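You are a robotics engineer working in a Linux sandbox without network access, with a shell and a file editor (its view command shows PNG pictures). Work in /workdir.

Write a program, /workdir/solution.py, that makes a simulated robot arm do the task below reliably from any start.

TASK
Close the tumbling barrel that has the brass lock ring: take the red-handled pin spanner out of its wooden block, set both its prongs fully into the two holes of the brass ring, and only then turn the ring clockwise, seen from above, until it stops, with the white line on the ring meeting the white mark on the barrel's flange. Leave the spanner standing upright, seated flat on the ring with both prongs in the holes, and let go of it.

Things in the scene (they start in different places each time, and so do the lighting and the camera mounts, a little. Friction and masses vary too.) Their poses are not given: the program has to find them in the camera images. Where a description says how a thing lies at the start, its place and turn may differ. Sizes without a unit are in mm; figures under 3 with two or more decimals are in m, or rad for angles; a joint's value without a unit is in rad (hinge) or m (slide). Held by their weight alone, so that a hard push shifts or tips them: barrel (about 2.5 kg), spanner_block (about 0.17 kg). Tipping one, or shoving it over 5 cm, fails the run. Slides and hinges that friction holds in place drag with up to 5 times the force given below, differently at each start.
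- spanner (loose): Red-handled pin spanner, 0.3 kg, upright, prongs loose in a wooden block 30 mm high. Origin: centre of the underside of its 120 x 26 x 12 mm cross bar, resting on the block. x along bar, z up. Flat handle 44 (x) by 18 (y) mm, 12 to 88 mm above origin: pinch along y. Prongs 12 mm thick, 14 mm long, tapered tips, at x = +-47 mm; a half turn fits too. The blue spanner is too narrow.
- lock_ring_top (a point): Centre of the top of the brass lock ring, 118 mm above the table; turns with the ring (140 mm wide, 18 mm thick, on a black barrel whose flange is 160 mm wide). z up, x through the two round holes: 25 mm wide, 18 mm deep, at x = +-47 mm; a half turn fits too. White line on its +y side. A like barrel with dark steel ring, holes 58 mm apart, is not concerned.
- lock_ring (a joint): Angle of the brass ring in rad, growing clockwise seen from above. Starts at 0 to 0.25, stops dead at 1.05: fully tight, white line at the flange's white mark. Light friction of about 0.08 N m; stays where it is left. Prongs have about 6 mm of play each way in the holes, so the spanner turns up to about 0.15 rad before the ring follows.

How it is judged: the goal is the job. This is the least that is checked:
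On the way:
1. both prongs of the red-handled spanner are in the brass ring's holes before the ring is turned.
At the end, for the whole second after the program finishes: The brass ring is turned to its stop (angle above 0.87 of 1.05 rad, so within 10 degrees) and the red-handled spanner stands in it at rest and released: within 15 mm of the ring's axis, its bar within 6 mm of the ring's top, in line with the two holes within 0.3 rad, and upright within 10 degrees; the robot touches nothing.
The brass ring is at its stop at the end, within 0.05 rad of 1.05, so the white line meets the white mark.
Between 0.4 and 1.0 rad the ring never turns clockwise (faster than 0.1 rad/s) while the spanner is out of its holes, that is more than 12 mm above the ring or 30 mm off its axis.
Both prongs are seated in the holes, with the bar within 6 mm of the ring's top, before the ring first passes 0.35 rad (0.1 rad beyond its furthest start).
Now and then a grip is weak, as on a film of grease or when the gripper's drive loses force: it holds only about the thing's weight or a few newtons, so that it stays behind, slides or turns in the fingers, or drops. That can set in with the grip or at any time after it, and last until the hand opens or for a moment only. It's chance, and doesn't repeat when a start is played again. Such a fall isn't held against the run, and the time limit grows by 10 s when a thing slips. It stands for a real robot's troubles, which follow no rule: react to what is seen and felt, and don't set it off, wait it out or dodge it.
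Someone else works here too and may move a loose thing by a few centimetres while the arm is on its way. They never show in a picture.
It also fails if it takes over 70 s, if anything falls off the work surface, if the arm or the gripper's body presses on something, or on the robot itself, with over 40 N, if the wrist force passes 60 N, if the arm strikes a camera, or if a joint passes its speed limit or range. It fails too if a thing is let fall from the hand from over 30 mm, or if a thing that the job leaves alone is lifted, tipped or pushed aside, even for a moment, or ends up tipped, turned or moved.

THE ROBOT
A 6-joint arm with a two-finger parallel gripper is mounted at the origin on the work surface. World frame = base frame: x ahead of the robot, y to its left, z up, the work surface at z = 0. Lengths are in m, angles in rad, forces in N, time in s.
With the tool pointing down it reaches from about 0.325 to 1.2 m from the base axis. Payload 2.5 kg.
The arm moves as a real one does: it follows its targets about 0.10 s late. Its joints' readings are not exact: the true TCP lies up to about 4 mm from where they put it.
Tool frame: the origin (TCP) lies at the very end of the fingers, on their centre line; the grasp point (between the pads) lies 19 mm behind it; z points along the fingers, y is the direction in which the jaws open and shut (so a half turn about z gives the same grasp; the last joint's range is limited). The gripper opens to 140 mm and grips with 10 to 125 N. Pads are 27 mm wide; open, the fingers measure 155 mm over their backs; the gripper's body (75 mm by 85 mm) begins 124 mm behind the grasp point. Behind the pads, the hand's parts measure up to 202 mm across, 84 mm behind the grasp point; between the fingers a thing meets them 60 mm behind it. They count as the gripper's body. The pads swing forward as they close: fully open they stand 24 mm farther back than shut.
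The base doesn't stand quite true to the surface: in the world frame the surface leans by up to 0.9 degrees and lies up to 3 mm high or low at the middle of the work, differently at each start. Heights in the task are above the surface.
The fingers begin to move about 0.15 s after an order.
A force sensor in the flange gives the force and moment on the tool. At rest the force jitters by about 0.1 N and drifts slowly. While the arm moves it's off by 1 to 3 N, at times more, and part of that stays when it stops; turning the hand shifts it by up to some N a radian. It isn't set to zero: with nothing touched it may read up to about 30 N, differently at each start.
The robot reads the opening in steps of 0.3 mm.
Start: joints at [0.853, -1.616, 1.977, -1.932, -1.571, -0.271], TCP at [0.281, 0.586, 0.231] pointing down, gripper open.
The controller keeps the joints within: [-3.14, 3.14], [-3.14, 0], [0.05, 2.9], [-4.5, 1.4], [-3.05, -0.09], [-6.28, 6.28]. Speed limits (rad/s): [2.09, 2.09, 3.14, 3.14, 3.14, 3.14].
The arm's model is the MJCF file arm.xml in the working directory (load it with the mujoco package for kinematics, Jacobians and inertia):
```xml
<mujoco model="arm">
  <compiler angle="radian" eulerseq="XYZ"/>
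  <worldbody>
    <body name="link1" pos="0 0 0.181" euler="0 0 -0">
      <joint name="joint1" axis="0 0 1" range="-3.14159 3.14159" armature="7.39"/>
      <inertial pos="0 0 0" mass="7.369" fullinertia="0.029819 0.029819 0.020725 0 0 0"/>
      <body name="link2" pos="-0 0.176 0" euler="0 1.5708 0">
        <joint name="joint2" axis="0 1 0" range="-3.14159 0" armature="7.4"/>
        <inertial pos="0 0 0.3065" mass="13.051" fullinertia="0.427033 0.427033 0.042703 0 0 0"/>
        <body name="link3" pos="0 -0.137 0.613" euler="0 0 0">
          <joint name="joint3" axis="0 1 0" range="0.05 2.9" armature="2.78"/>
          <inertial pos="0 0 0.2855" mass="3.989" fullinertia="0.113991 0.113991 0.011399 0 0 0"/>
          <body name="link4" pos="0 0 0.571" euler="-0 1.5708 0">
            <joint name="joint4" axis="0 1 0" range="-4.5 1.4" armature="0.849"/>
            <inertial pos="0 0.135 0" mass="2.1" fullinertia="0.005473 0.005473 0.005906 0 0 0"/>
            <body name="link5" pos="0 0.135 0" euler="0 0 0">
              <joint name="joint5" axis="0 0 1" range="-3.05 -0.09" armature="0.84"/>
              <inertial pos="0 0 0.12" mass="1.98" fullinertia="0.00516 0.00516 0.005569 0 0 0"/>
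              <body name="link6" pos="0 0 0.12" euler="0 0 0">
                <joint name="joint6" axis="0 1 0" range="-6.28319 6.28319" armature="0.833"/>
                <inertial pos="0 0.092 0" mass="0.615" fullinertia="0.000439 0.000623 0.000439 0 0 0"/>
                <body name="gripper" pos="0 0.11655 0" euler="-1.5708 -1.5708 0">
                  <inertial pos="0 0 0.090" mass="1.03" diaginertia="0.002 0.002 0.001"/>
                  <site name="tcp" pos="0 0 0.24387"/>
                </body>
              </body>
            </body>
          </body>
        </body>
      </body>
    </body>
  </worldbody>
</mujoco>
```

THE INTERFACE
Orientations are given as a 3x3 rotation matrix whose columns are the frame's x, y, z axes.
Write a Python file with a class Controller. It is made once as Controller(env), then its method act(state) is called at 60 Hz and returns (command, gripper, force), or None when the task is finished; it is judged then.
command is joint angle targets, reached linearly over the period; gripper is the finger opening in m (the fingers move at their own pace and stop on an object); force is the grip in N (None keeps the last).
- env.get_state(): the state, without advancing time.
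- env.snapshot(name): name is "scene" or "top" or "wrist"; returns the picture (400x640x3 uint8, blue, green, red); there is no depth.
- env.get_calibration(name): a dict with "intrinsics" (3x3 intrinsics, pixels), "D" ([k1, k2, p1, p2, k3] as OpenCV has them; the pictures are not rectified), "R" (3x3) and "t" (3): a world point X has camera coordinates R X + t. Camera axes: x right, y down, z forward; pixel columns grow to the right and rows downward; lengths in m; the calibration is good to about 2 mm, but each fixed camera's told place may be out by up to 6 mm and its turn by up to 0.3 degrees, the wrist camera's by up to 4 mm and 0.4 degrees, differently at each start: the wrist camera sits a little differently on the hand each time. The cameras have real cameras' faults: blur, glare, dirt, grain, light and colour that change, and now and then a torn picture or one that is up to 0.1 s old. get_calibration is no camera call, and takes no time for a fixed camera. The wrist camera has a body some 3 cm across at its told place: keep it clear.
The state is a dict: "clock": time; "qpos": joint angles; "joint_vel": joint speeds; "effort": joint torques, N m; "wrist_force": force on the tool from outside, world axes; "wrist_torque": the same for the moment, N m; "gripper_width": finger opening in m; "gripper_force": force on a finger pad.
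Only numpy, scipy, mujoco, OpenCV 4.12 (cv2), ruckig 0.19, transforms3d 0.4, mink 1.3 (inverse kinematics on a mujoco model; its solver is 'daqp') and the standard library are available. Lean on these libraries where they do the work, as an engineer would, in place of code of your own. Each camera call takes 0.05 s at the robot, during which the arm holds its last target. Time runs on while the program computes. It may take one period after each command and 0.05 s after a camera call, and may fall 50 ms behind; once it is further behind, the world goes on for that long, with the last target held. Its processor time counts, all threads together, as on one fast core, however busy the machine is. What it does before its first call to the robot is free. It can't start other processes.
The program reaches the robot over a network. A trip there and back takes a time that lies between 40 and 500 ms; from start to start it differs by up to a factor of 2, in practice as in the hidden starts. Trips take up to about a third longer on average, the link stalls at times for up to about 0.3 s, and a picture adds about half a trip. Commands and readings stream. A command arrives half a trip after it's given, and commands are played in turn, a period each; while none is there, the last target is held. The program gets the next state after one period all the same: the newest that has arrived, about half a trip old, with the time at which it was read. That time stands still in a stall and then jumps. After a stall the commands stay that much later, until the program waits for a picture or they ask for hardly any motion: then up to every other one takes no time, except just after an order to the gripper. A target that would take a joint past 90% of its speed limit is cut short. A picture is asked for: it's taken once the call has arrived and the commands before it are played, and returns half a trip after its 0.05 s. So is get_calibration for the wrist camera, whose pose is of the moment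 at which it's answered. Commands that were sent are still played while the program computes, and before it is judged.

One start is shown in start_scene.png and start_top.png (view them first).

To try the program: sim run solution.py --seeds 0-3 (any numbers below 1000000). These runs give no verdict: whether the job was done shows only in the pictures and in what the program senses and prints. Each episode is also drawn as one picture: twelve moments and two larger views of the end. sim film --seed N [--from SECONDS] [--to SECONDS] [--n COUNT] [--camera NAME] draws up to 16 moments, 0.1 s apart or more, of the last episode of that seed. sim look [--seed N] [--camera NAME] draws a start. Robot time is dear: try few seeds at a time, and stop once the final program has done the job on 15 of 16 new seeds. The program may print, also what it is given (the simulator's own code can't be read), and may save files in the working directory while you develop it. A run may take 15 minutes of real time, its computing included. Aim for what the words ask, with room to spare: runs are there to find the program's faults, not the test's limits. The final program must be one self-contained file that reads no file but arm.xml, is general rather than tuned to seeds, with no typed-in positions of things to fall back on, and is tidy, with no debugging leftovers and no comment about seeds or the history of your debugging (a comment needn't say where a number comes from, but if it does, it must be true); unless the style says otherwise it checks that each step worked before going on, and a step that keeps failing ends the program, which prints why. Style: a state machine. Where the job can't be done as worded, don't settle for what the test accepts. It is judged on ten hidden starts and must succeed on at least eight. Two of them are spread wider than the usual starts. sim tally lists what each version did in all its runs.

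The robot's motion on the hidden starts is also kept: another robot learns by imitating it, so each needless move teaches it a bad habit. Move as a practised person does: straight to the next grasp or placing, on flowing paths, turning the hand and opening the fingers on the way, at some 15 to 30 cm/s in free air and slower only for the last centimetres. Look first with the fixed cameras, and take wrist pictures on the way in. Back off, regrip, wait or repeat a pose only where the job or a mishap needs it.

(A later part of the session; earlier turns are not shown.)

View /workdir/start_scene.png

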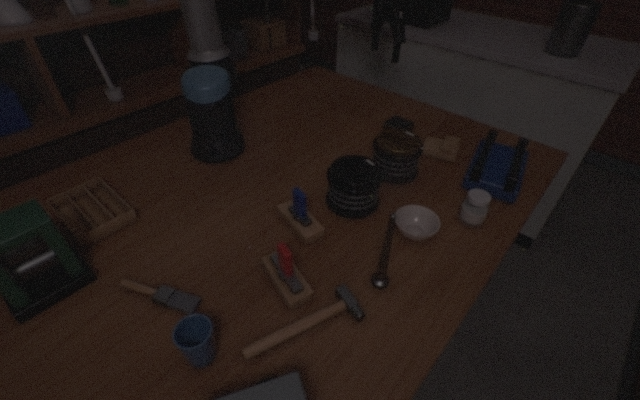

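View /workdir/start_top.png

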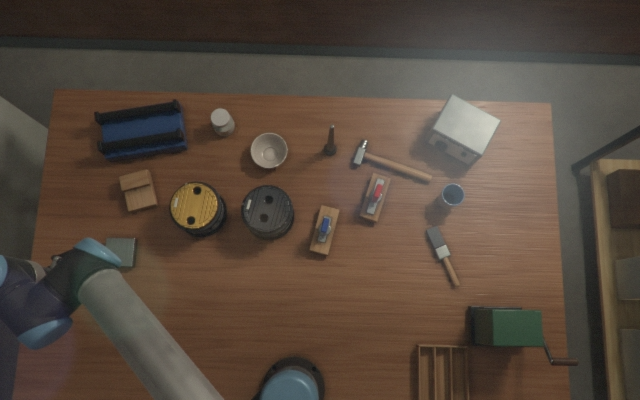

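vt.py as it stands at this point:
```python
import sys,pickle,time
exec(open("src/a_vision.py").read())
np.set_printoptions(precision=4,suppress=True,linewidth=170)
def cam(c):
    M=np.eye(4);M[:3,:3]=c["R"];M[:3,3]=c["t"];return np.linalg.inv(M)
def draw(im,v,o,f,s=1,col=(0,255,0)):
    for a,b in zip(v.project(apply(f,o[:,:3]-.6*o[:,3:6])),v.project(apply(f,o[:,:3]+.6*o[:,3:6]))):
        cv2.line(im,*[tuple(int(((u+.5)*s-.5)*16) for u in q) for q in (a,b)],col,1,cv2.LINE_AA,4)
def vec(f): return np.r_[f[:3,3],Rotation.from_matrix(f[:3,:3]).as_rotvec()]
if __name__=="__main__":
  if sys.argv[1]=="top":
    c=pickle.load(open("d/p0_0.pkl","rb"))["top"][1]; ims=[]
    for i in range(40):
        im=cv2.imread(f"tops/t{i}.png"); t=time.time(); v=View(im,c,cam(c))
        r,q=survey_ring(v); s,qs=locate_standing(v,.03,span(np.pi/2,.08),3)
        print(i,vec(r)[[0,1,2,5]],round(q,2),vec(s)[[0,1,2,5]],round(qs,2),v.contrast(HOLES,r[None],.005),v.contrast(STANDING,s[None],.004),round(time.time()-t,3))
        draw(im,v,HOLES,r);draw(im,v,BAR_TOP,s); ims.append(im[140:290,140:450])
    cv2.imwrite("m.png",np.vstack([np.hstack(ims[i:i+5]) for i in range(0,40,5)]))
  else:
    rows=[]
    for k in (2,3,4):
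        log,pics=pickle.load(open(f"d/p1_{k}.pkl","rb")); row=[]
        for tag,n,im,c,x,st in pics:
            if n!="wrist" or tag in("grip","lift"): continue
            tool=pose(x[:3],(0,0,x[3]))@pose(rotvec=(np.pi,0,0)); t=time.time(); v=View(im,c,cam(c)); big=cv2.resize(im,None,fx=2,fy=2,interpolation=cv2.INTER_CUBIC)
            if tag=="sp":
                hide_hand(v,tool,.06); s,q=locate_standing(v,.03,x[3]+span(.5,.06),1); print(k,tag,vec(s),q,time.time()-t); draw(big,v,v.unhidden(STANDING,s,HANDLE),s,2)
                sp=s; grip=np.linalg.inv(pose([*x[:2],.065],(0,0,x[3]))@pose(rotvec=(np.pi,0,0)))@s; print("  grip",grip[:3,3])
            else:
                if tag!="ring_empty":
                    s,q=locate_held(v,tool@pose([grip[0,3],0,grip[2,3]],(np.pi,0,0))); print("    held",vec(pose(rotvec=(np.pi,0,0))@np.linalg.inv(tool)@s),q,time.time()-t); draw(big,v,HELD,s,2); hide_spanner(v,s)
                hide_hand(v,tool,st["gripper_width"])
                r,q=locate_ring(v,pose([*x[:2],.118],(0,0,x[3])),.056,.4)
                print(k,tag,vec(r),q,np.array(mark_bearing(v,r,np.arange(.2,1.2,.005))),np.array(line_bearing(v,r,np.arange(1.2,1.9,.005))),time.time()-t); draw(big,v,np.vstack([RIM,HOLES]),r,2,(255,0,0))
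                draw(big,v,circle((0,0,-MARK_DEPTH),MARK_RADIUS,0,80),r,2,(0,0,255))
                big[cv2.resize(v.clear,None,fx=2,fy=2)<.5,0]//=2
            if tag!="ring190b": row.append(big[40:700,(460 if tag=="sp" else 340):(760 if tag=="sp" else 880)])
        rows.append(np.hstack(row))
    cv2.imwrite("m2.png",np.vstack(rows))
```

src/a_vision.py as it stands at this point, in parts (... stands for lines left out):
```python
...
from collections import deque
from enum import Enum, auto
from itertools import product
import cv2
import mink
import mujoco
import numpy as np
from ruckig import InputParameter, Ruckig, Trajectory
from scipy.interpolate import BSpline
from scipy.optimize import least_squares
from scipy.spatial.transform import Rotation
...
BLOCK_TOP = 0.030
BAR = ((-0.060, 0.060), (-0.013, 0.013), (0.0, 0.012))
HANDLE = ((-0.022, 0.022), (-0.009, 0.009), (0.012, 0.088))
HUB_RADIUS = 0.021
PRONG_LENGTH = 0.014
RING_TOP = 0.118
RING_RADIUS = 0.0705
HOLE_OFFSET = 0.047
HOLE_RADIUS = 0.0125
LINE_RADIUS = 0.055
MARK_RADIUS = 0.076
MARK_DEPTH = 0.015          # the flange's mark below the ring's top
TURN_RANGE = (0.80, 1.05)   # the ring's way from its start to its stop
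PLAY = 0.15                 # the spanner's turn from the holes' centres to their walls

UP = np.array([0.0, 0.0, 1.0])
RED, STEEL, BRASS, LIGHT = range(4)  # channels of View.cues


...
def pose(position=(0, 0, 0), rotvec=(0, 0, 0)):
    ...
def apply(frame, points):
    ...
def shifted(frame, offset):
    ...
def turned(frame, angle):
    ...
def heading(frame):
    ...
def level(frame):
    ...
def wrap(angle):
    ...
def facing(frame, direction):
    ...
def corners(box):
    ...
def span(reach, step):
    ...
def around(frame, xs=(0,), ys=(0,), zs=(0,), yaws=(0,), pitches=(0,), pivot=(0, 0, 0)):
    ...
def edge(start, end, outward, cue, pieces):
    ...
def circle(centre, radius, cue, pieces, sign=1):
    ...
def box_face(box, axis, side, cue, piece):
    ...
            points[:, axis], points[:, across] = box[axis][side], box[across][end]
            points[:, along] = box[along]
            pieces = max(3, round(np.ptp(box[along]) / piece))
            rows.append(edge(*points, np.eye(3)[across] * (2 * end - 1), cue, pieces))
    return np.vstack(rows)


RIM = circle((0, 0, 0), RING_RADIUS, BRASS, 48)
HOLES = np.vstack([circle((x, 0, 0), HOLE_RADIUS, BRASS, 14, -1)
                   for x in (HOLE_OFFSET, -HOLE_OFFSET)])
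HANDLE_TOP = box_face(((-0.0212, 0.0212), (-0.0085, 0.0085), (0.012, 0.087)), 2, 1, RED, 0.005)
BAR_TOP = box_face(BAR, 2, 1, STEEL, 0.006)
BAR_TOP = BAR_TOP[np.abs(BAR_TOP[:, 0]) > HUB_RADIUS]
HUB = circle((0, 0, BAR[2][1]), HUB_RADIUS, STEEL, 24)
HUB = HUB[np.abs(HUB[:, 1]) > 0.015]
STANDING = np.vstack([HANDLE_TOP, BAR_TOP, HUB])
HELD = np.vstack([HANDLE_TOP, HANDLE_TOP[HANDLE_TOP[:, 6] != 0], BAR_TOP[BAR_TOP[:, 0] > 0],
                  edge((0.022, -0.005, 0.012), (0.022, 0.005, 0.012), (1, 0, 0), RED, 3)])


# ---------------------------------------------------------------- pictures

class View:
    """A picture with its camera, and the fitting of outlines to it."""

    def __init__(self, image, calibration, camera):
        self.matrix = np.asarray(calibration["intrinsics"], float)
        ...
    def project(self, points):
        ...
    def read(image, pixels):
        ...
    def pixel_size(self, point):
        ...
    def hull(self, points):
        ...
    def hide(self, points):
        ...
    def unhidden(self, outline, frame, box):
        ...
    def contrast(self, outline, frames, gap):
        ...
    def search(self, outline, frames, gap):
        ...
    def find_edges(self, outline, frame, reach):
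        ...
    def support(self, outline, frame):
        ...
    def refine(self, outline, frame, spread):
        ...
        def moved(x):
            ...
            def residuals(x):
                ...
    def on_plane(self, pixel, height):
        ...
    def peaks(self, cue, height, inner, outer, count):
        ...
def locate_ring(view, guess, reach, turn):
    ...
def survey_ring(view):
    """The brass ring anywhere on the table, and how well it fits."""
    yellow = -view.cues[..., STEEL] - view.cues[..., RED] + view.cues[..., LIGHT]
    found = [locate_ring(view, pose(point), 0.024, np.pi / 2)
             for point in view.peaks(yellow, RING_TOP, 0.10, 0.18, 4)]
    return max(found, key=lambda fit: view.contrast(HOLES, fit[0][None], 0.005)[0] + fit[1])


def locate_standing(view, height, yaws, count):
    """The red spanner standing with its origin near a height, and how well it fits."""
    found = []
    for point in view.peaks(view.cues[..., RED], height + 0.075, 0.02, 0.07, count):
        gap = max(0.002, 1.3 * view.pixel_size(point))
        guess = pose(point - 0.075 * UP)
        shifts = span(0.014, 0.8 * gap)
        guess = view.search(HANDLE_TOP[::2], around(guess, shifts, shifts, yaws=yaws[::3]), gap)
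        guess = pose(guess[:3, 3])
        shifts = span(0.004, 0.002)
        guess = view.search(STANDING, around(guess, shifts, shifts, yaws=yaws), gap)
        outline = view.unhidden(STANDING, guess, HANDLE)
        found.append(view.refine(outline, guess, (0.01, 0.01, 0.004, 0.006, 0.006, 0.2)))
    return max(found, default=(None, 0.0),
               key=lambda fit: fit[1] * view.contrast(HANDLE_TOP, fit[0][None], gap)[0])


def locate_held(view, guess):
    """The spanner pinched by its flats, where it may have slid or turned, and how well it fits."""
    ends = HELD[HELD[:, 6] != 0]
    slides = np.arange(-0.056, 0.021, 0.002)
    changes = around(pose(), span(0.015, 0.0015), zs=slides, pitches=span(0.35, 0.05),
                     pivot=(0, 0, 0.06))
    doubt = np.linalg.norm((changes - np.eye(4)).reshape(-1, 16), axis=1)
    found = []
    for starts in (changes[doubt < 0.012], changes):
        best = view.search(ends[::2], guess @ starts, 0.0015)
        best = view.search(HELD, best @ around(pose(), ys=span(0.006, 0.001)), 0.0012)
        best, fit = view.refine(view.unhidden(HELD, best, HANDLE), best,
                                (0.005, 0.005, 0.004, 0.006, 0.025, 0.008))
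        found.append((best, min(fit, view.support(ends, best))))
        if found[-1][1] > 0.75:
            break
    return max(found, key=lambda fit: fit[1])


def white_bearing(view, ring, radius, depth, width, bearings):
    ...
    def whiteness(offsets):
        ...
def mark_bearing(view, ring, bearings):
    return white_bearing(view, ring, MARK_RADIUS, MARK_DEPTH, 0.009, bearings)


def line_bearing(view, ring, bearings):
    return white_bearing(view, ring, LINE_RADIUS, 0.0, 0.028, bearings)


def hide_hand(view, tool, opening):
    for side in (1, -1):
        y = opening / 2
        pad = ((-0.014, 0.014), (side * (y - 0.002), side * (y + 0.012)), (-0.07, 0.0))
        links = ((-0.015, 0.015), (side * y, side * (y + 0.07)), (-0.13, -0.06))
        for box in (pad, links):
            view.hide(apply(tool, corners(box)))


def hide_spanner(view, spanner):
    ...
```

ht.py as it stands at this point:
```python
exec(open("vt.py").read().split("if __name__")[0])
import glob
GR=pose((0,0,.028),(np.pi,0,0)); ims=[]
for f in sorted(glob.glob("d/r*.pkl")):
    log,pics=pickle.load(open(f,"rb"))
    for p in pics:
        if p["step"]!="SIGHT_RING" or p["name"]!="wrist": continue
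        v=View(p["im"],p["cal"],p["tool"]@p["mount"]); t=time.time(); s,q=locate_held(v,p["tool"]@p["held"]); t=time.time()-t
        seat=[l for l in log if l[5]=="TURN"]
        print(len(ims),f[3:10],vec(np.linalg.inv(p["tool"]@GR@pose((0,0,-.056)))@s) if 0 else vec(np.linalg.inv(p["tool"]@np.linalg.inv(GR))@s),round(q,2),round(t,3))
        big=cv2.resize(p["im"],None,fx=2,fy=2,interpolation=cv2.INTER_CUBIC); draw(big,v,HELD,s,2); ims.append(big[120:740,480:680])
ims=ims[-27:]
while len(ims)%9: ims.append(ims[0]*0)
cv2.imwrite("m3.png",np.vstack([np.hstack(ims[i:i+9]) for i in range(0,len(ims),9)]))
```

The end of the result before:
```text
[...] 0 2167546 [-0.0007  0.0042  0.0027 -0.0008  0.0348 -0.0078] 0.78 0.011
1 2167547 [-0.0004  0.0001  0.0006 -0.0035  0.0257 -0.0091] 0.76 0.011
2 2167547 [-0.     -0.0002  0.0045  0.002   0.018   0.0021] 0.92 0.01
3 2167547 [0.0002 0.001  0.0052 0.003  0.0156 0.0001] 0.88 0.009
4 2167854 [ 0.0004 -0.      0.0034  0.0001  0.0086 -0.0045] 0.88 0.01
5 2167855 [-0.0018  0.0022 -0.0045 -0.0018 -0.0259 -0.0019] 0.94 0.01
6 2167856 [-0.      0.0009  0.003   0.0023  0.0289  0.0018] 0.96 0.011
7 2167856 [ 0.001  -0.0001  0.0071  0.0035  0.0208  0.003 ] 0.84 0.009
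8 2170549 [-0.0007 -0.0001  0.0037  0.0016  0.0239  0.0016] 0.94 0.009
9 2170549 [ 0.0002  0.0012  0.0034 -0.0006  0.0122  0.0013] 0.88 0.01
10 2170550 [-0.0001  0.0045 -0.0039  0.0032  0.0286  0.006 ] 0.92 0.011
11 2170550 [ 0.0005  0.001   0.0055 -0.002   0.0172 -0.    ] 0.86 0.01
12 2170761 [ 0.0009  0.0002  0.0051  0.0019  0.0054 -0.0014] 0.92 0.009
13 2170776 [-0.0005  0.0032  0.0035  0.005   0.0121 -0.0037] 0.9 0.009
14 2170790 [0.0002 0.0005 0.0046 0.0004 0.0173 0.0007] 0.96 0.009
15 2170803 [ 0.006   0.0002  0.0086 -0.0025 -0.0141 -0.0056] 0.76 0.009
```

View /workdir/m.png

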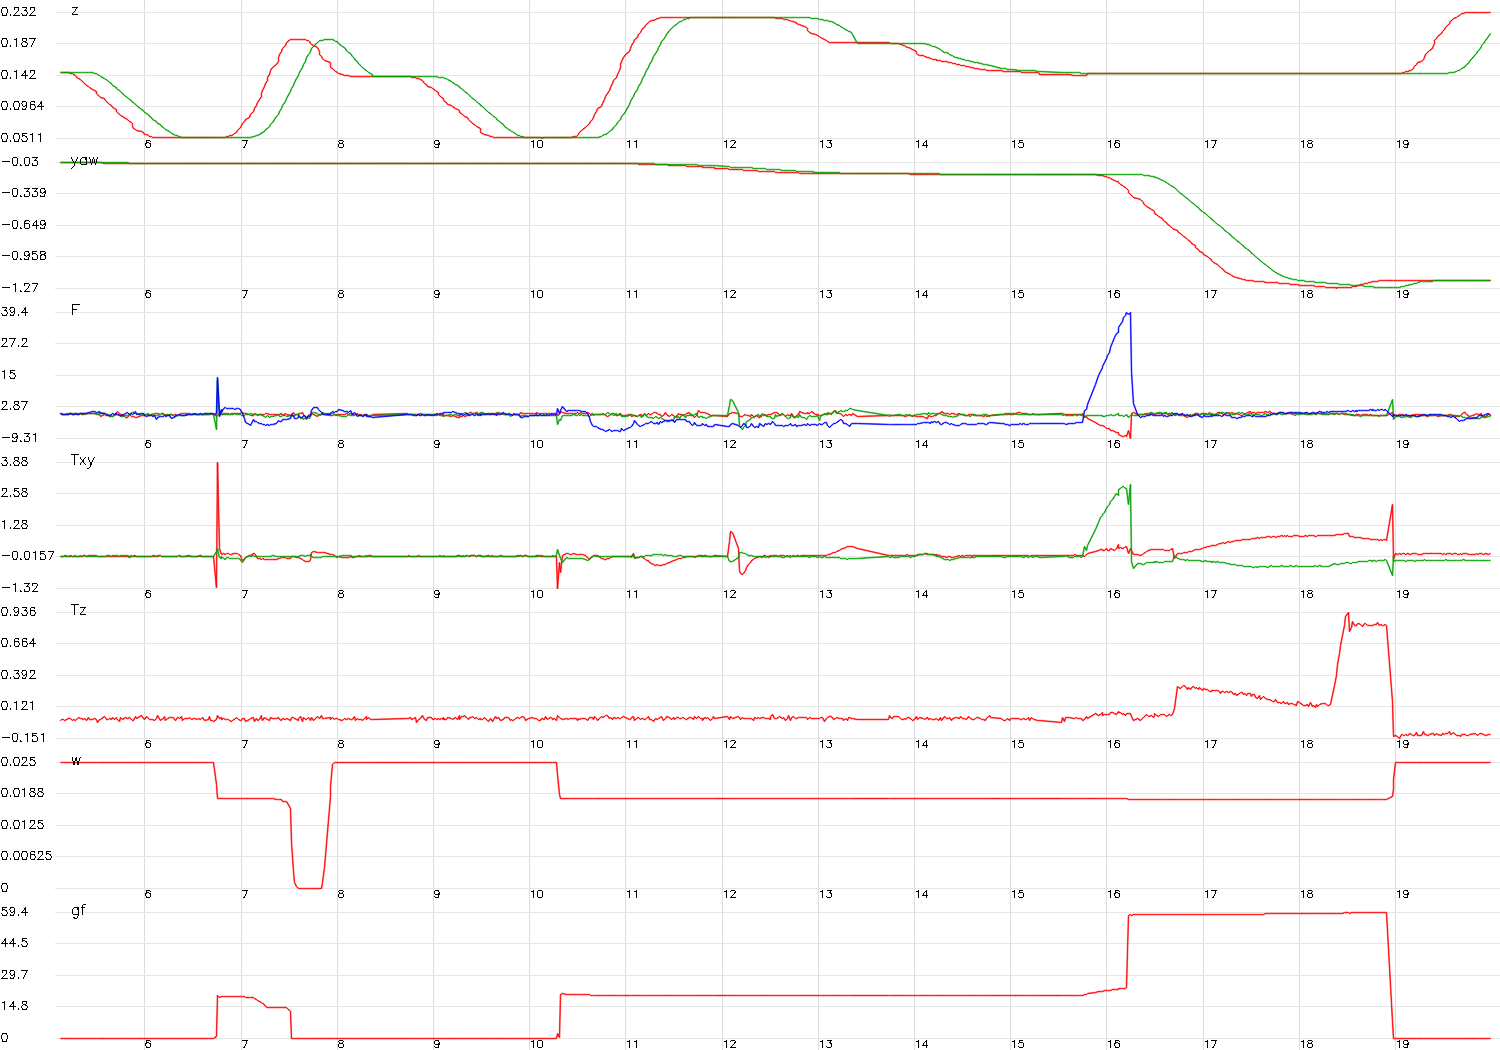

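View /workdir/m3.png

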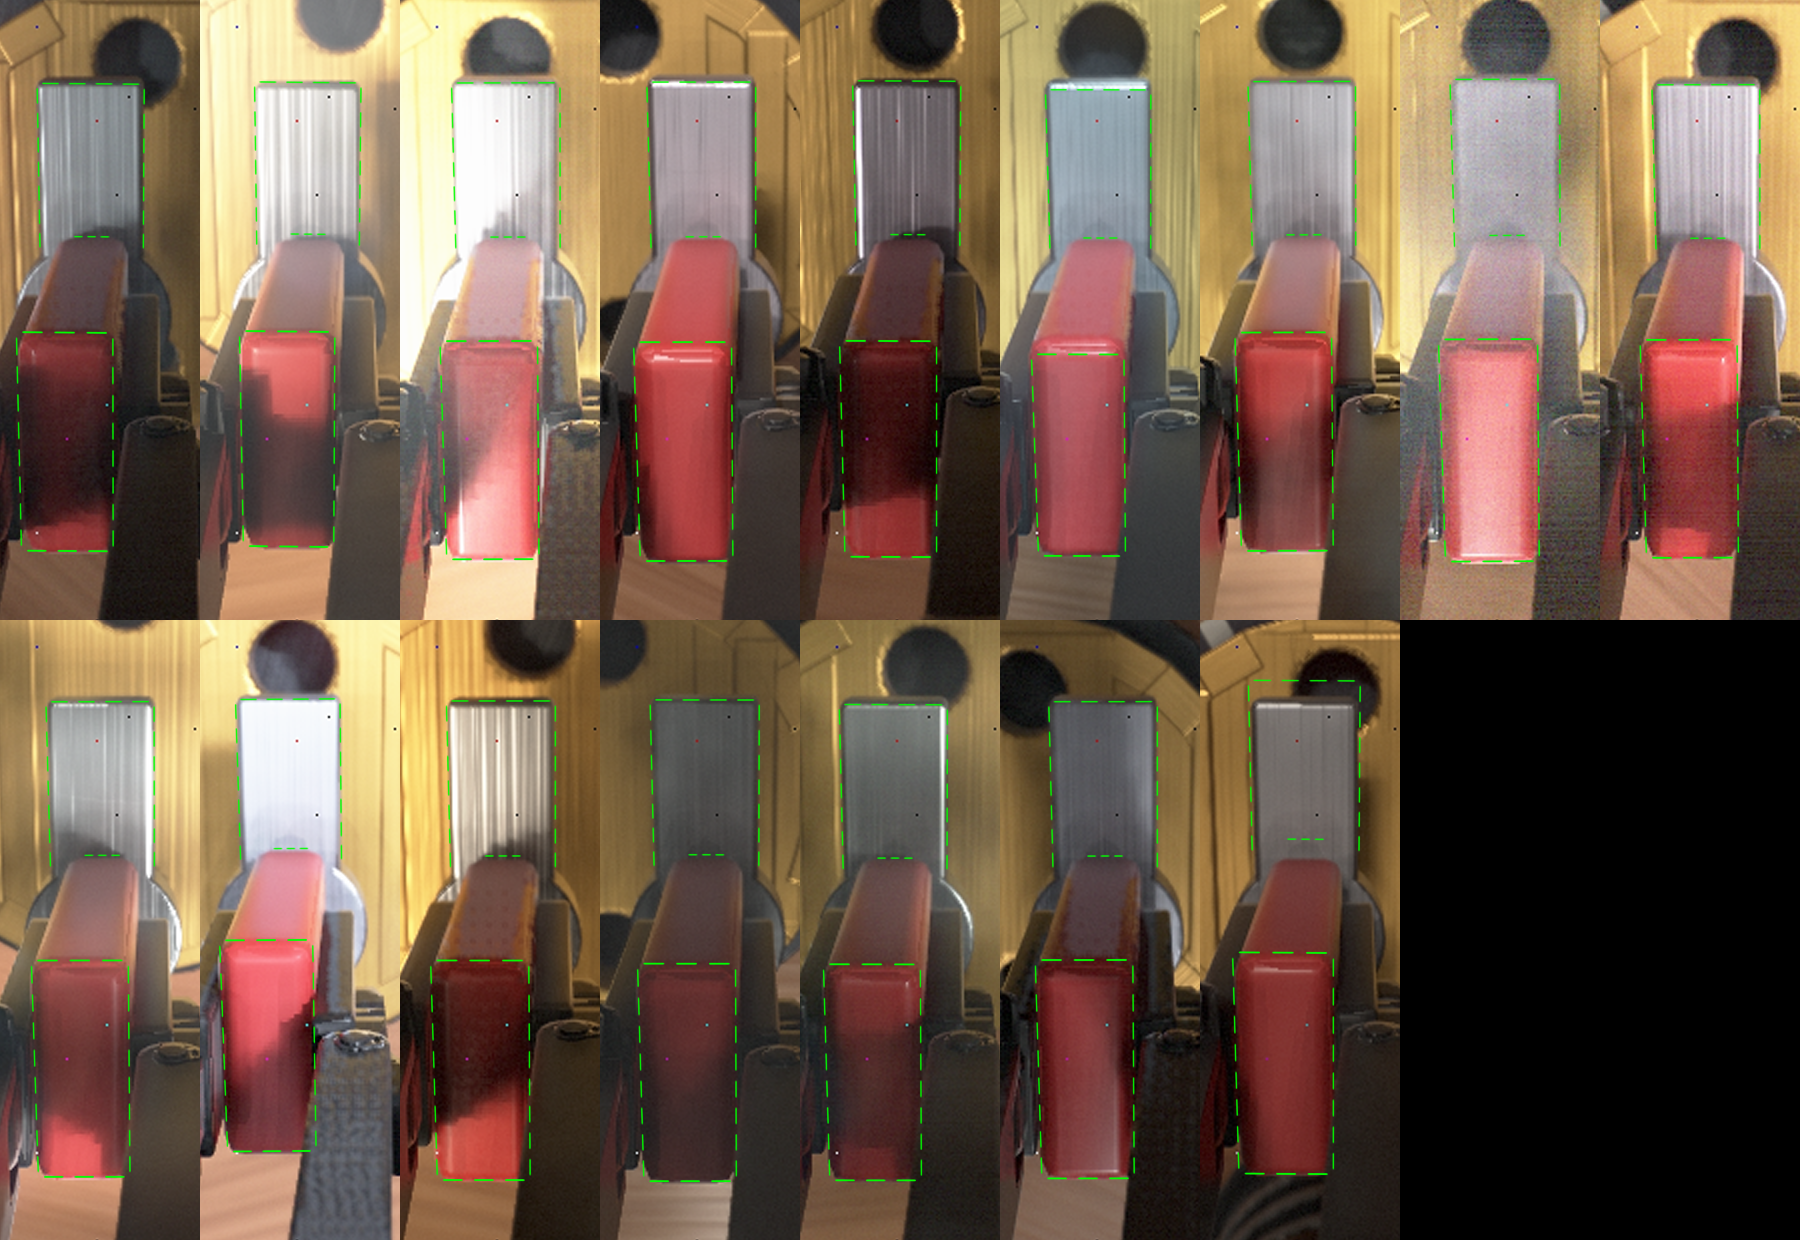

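```bash
cd /workdir; python - <<'E'
s=open("src/a_vision.py").read()
a=s.index("RIM = circle"); b=s.index("# ---------------------------------------------------------------- pictures")
s=s[:a]+'''def silhouette(box, eye, cue, piece):
    """Outline of a box seen from a point given in the box's frame."""
    rows, centre = [], np.mean(box, axis=1)
    shown = [(eye[axis] < box[axis][0], eye[axis] > box[axis][1]) for axis in range(3)]
    for along, first, second in product(range(3), (0, 1), (0, 1)):
        if shown[along - 1][first] != shown[along - 2][second]:
            points = np.zeros((2, 3))
            points[:, along] = box[along]
            points[:, along - 1], points[:, along - 2] = box[along - 1][first], box[along - 2][second]
            outward = np.cross(np.eye(3)[along], points[0] - eye)
            outward *= np.sign(outward @ (points[0] - centre)) / np.linalg.norm(outward)
            rows.append(edge(*points, outward, cue, max(2, round(np.ptp(box[along]) / piece))))
    return np.vstack(rows)


def ends(outline):
    """The pieces that face along the bar."""
    return outline[np.abs(outline[:, 6]) > 0.99]


RIM = circle((0, 0, 0), RING_RADIUS, BRASS, 48)
HOLES = np.vstack([circle((x, 0, 0), HOLE_RADIUS, BRASS, 14, -1)
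                   for x in (HOLE_OFFSET, -HOLE_OFFSET)])
LINE = box_face(WHITE_LINE, 2, 1, STEEL, 0.009)
ROUNDED_HANDLE = ((-0.0212, 0.0212), (-0.0085, 0.0085), (0.012, 0.087))
HANDLE_TOP = box_face(ROUNDED_HANDLE, 2, 1, RED, 0.005)
BAR_TOP = box_face(BAR, 2, 1, STEEL, 0.006)
BAR_TOP = BAR_TOP[np.abs(BAR_TOP[:, 0]) > HUB_RADIUS]
HUB = circle((0, 0, BAR[2][1]), HUB_RADIUS, STEEL, 24)
STANDING = np.vstack([HANDLE_TOP, BAR_TOP, HUB[np.abs(HUB[:, 1]) > 0.015]])
HELD_ENDS = np.vstack([edge((x, -y, z), (x, y, z), (np.sign(x), 0, 0), cue, 5)
                       for x, y, z, cue in ((0.060, 0.012, 0.010, STEEL), (0.0215, 0.006, 0.012, RED),
                                            (0.022, 0.007, 0.086, RED), (-0.0205, 0.007, 0.087, RED))])
HELD = np.vstack([HELD_ENDS, BAR_TOP[(BAR_TOP[:, 0] > 0) & (BAR_TOP[:, 7] != 0)],
                  HANDLE_TOP[HANDLE_TOP[:, 7] != 0][::2]])
# Orientations in which a fallen spanner may rest: tipped about its x or y axis, at any heading.
RESTING = np.array([pose(rotvec=yaw * UP) @ pose(rotvec=tilt * axis)
                    for axis in np.eye(3)[:2] for tilt in np.radians(np.arange(0, 125, 8))
                    for yaw in np.radians(np.arange(0, 360, 6))])


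'''+s[b:]
s=s.replace("LINE_RADIUS = 0.055\n","WHITE_LINE = ((-0.0145, 0.0145), (0.051, 0.059), (0.0, 0.0))\n").replace("MARK_RADIUS = 0.076\n","MARK_RADIUS = 0.076\nMARK_WIDTH = 0.009\n")
s=s.replace("LINE = box_face(WHITE_LINE, 2, 1, STEEL, 0.009)","LINE = box_face(WHITE_LINE, 2, 1, STEEL, 0.009)")
s=s.replace('''        found.append(view.refine(outline, guess, (0.01, 0.01, 0.004, 0.006, 0.006, 0.2)))
''','''        guess, fit = view.refine(outline, guess, (0.01, 0.01, 0.004, 0.006, 0.006, 0.2))
        found.append((guess, min(fit, view.support(ends(outline), guess))))
''')
s=s.replace('''    return max(found, key=lambda fit: view.contrast(HOLES, fit[0][None], 0.005)[0] + fit[1])
''','''    ring, fit = max(found, key=lambda fit: view.contrast(HOLES, fit[0][None], 0.005)[0] + fit[1])
    ring = level(shifted(ring, (RING_TOP - ring[2, 3]) * UP))
    return view.search(LINE, np.array([ring, turned(ring, np.pi)]), 0.004), fit
''')
a=s.index("def locate_held"); b=s.index("def hide_hand")
s=s[:a]+'''def locate_pinched(view, guess):
    """The spanner pinched by its flats, where it may have slid or turned, and how well it fits."""
    def attempt(changes, pitch_doubt):
        best = view.search(HELD_ENDS, guess @ changes, 0.0015)
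        best = view.search(HELD, best @ around(pose(), ys=span(0.006, 0.001)), 0.0012)
        best, fit = view.refine(HELD, best, (0.005, 0.005, 0.004, 0.006, pitch_doubt, 0.008))
        return best, min(fit, view.support(HELD_ENDS, best))

    firm = attempt(around(pose(), span(0.004, 0.001), zs=span(0.01, 0.001)), 0.004)
    if firm[1] > 0.7:
        return firm
    slipped = attempt(around(pose(), span(0.015, 0.0015), zs=np.arange(-0.058, 0.021, 0.002),
                             pitches=span(0.36, 0.04), pivot=(0, 0, 0.06)), 0.025)
    return slipped if slipped[1] > firm[1] + 0.15 else firm


def fit_any_pose(view, guess, shifts=(0,)):
    """The spanner near a guess in any orientation, and how well it fits."""
    for spread in (0.15, 0.06):
        eye = apply(np.linalg.inv(guess), view.eye[None])[0]
        handle = silhouette(ROUNDED_HANDLE, eye, RED, 0.008)
        bar = view.unhidden(silhouette(BAR, eye, STEEL, 0.008), guess, HANDLE)
        outline = np.vstack([handle, bar[np.abs(bar[:, 0]) > HUB_RADIUS]])
        guess = view.search(outline, around(guess, shifts, shifts, shifts), 0.002)
        guess, _ = view.refine(outline, guess, (0.008,) * 3 + (spread,) * 3)
        shifts = (0,)
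    return guess, np.sqrt(view.support(handle, guess) * view.support(outline[len(handle):], guess))


def red_patch(view):
    """Pixel at the middle of the reddest handle-sized patch within reach, or None."""
    for point in view.peaks(view.cues[..., RED], BLOCK_TOP, 0.015, 0.09, 1):
        column, row = np.round(view.project(point)).astype(int)
        if view.cues[row, column, RED] > 0.3:
            return column, row
    return None


def locate_fallen(view, pixel):
    """The spanner whose handle shows at a pixel, however it rests, and how well it fits."""
    redness, (column, row) = view.cues[..., RED], pixel
    red = redness > np.interp(0.35, (0, 1), (np.median(redness), redness[row, column]))
    red = cv2.morphologyEx(red.astype(np.uint8), cv2.MORPH_OPEN, np.ones((3, 3)))
    labels = cv2.connectedComponents(red)[1]
    if not labels[row, column]:
        return None, 0.0
    hull = cv2.convexHull(np.argwhere(labels == labels[row, column])[:, ::-1].astype(np.int32))[:, 0]
    # Compare how far patch and handle extend in several directions, to get place and distance.
    angles = np.linspace(0, 2 * np.pi, 16, endpoint=False)
    directions = np.c_[np.cos(angles), np.sin(angles)]
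    extents = (hull @ directions.T).max(0)
    centre = np.mean(ROUNDED_HANDLE, axis=1)
    anchor = view.on_plane(extents @ directions / 8, BLOCK_TOP)
    frames = pose(anchor) @ RESTING @ pose(-centre)
    model = (view.project(apply(frames, corners(ROUNDED_HANDLE))) @ directions.T).max(1)
    seen, model = ((e[..., :8] + e[..., 8:]) for e in (extents, model))
    scale = model @ seen / (model ** 2).sum(1)
    misfit = np.sqrt(((scale[:, None] * model - seen) ** 2).mean(1))
    frames[:, :3, 3] += (view.eye - anchor) * (1 - 1 / scale[:, None])
    lowest = apply(frames, np.vstack([corners(BAR), corners(HANDLE)]))[..., 2].min(1)
    bar = np.array([(x, 0, 0.006) for x in (-0.054, -0.044, -0.034, 0.034, 0.044, 0.054)])
    steel = view.read(view.cues[..., STEEL], view.project(apply(frames, bar))).mean(1)
    cost = misfit - 10 * steel + 100 * ((lowest < -0.03) | (lowest > RING_TOP + 0.04))
    found = []
    for _ in range(6):
        best = frames[cost.argmin()]
        found.append(fit_any_pose(view, best))
        cost[(frames[:, :3, 2] @ best[:3, 2] > 0.96) & (np.abs(frames[:, :3, 0] @ best[:3, 0]) > 0.96)] = np.inf
    return max(found, key=lambda fit: fit[1])


def mark_bearing(view, ring, bearings):
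    """Bearing of the flange's white mark in the ring's frame, or None if it does not show."""
    def whiteness(first, last):
        angles = bearings[:, None] + np.linspace(first, last, 7) * MARK_WIDTH / MARK_RADIUS
        arcs = [np.dstack([r * np.cos(angles), r * np.sin(angles), np.full_like(angles, -MARK_DEPTH)])
                for r in MARK_RADIUS + span(0.0015, 0.0015)]
        pixels = view.project(apply(ring, np.hstack(arcs)))
        return view.read(view.blue, pixels).mean(1) + 1e-6, view.read(view.clear, pixels).min(1)

    (patch, left, right), clear = zip(whiteness(-0.5, 0.5), whiteness(0.5, 1), whiteness(-1, -0.5))
    clarity = (1 - np.maximum(left, right) / patch) * np.prod(clear, axis=0)
    return bearings[clarity.argmax()] if clarity.max() > 0.12 else None


def locate_covered_ring(view, guess):
    """The ring with its holes hidden by the spanner, and how well its rim and white line fit."""
    shifts = span(0.024, 0.004)
    ring = view.search(RIM, around(guess, shifts, shifts), 0.003)
    ring, rim_fit = view.refine(RIM, ring, (0.01, 0.01, 0.004, 0.004, 0.004, 0.0))
    ring = view.search(LINE, around(ring, yaws=span(0.25, 0.01)), 0.002)
    ring, _ = view.refine(np.vstack([RIM, LINE]), ring, (0.002, 0.002, 0.002, 0.004, 0.004, 0.05))
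    return ring, rim_fit, view.support(ends(LINE), ring)


'''+s[b:]
open("src/a_vision.py","w").write(s)
E
sed -i 's/locate_held/locate_pinched/' ht.py; python ht.py; cat > ft.py <<'E'
exec(open("vt.py").read().split("if __name__")[0])
import glob
ims=[];ims2=[]
for f in sorted(glob.glob("d/r*.pkl")):
    log,pics=pickle.load(open(f,"rb"))
    for p in pics:
        if p["name"]!="wrist":
            v=View(p["im"],p["cal"],cam(p["cal"]))
            if p["step"]=="CARRY":
                px=red_patch(v); print("   ",p["name"],px, px and v.on_plane(px,.03))
            continue
        v=View(p["im"],p["cal"],p["tool"]@p["mount"]); hide_hand(v,p["tool"],.072); big=cv2.resize(p["im"],None,fx=2,fy=2,interpolation=cv2.INTER_CUBIC)
        if p["step"]=="CARRY":
            t=time.time(); px=red_patch(v); s,q=locate_fallen(v,px) if px else (None,0)
            print(f,px,s is not None and (s[:3,3],s[:3,2],s[:3,0]),q,time.time()-t)
            if s is not None:
                eye=apply(np.linalg.inv(s),v.eye[None])[0]; draw(big,v,np.vstack([silhouette(b,eye,0,.008) for b in(BAR,ROUNDED_HANDLE)]),s,2)
            ims.append(big[:,340:1000])
        if p["step"]=="VERIFY":
            sp=p["spanner"] if p["spanner"][2,3]>.1 else p["ring"]
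            s,q=locate_standing(v,sp[2,3],heading(sp)+span(.6,.06),1); hide_spanner(v,s)
            r,a,b=locate_covered_ring(v,pose(p["ring"][:3,3],heading(s)*UP)); m=mark_bearing(v,r,np.pi/2+span(.35,.005))
            print("verify",round(q,2),a,b,heading(r)-heading(s),np.pi/2-m); draw(big,v,np.vstack([RIM,LINE]),r,2,(255,0,0)); ims2.append(big[220:480,350:550])
cv2.imwrite("m.png",np.vstack([np.hstack(ims[i:i+3]) for i in range(0,6,3)]))
cv2.imwrite("m2.png",np.vstack([np.hstack(ims2[i:i+6]) for i in range(0,12,6)]))
E
python ft.py
```

View /workdir/m.png

View /workdir/m2.png

```text
0 2167546 [-0.0001  0.0038  0.0011  0.0029  0.0062  0.0031] 0.88 0.01
1 2167547 [-0.0002 -0.0001 -0.0007 -0.0031  0.0039 -0.0023] 0.75 0.008
2 2167547 [ 0.0002 -0.0001  0.0039  0.0024  0.0004  0.001 ] 0.95 0.014
3 2167547 [ 0.0004  0.001   0.0048  0.002   0.0003 -0.0007] 0.9 0.012
4 2167854 [ 0.0003 -0.0001  0.0032 -0.0044 -0.0012 -0.0026] 0.88 0.011
5 2167855 [ 0.0001  0.0016  0.0028 -0.0006  0.0063  0.0044] 0.98 0.008
6 2167856 [0.0005 0.0009 0.0022 0.0024 0.0057 0.0023] 0.98 0.008
7 2167856 [ 0.0012 -0.0001  0.0064  0.0024  0.0029  0.0031] 1.0 0.008
8 2170549 [-0.0002 -0.0001  0.0027  0.0008  0.0021  0.0003] 0.95 0.008
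9 2170549 [ 0.0004  0.0012  0.0033 -0.0009 -0.0007  0.0024] 0.88 0.008
10 2170550 [ 0.      0.0046 -0.0054  0.0016  0.0061  0.0048] 0.95 0.008
11 2170550 [ 0.0008  0.001   0.0053 -0.0003  0.0018 -0.0006] 0.88 0.009
12 2170761 [ 0.0008  0.0001  0.0053  0.0018 -0.0022 -0.0005] 0.93 0.008
13 2170776 [-0.0004  0.0031  0.0029  0.0032 -0.0016 -0.0016] 0.93 0.008
14 2170790 [ 0.0005  0.0005  0.0039  0.0005 -0.0004 -0.0003] 1.0 0.007
15 2170803 [-0.0004  0.0005  0.0016 -0.002   0.0073 -0.001 ] 0.75 0.008
verify 0.93 1.0 1.0 0.07192672067262917 0.0
verify 0.98 1.0 0.8333333333333334 0.029360588955502198 0.010000000000000009
verify 1.0 1.0 1.0 0.04944578269643429 0.010000000000000009
verify 1.0 1.0 0.6666666666666666 0.029300864195254572 0.020000000000000018
d/r2168880_14450.pkl (np.int64(368), np.int64(342)) (array([ 0.2632, -0.3679, -0.4182]), array([0.8805, 0.2725, 0.3879]), array([ 0.435 , -0.139 , -0.8896])) 0.4662524041201569 0.10068392753601074
    top (np.int64(376), np.int64(228)) [ 0.5161 -0.2314  0.03  ]
    scene (np.int64(275), np.int64(266)) [ 0.5323 -0.2282  0.03  ]
d/r2168880_14453.pkl (np.int64(208), np.int64(149)) (array([ 0.487 , -0.2239, -0.0093]), array([0.2129, 0.9747, 0.0685]), array([-0.9641,  0.2209, -0.1471])) 0.9025825017214731 0.11326742172241211
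    top None None
    scene (np.int64(286), np.int64(238)) [ 0.5309 -0.1845  0.03  ]
d/r2168882_14452.pkl (np.int64(278), np.int64(147)) (array([ 0.3932,  0.0544, -0.0011]), array([-0.0364,  0.4486,  0.893 ]), array([-0.9964,  0.0518, -0.0667])) 0.7544510776527716 0.11870813369750977
    top (np.int64(284), np.int64(254)) [0.3845 0.0697 0.03  ]
    scene (np.int64(312), np.int64(171)) [0.3767 0.0778 0.03  ]
d/r2168884_14448.pkl (np.int64(307), np.int64(222)) (array([0.5228, 0.0182, 0.0522]), array([0.0132, 0.036 , 0.9993]), array([-0.9865,  0.1634,  0.0072])) 0.46513025470953173 0.11268115043640137
    top (np.int64(377), np.int64(227)) [ 0.5013 -0.2497  0.03  ]
    scene (np.int64(364), np.int64(174)) [0.4673 0.1489 0.03  ]
d/r2169035_15196.pkl (np.int64(371), np.int64(181)) (array([0.5989, 0.0532, 0.034 ]), array([-0.4621, -0.7869, -0.4091]), array([ 0.8696, -0.4926, -0.0348])) 0.7175949614759235 0.11189603805541992
    top None None
    scene (np.int64(341), np.int64(223)) [ 0.5796 -0.0234  0.03  ]
d/r2169050_15395.pkl (np.int64(435), np.int64(87)) (array([ 0.6156, -0.0752,  0.0043]), array([ 0.1839, -0.0447,  0.9819]), array([ 0.4372, -0.891 , -0.1225])) 0.5696658939845625 0.1235654354095459
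    top (np.int64(329), np.int64(181)) [ 0.6461 -0.0807  0.03  ]
    scene (np.int64(348), np.int64(239)) [ 0.6171 -0.0733  0.03  ]
verify 1.0 1.0 0.6 0.1275514166417736 0.004999999999999893
verify 1.0 1.0 0.6 0.12441529539285656 -0.004999999999999893
verify 0.86 1.0 0.5 0.12132555361058928 -0.010000000000000009
verify 0.89 1.0 1.0 0.11976016807014822 0.004999999999999893
verify 1.0 1.0 1.0 0.1392224367714181 0.010000000000000009
verify 0.98 1.0 0.75 0.126328763460265 0.004999999999999893
verify 1.0 1.0 0.6 0.12971481516344308 0.0
verify 1.0 1.0 1.0 0.1198004442472842 0.020000000000000018
```

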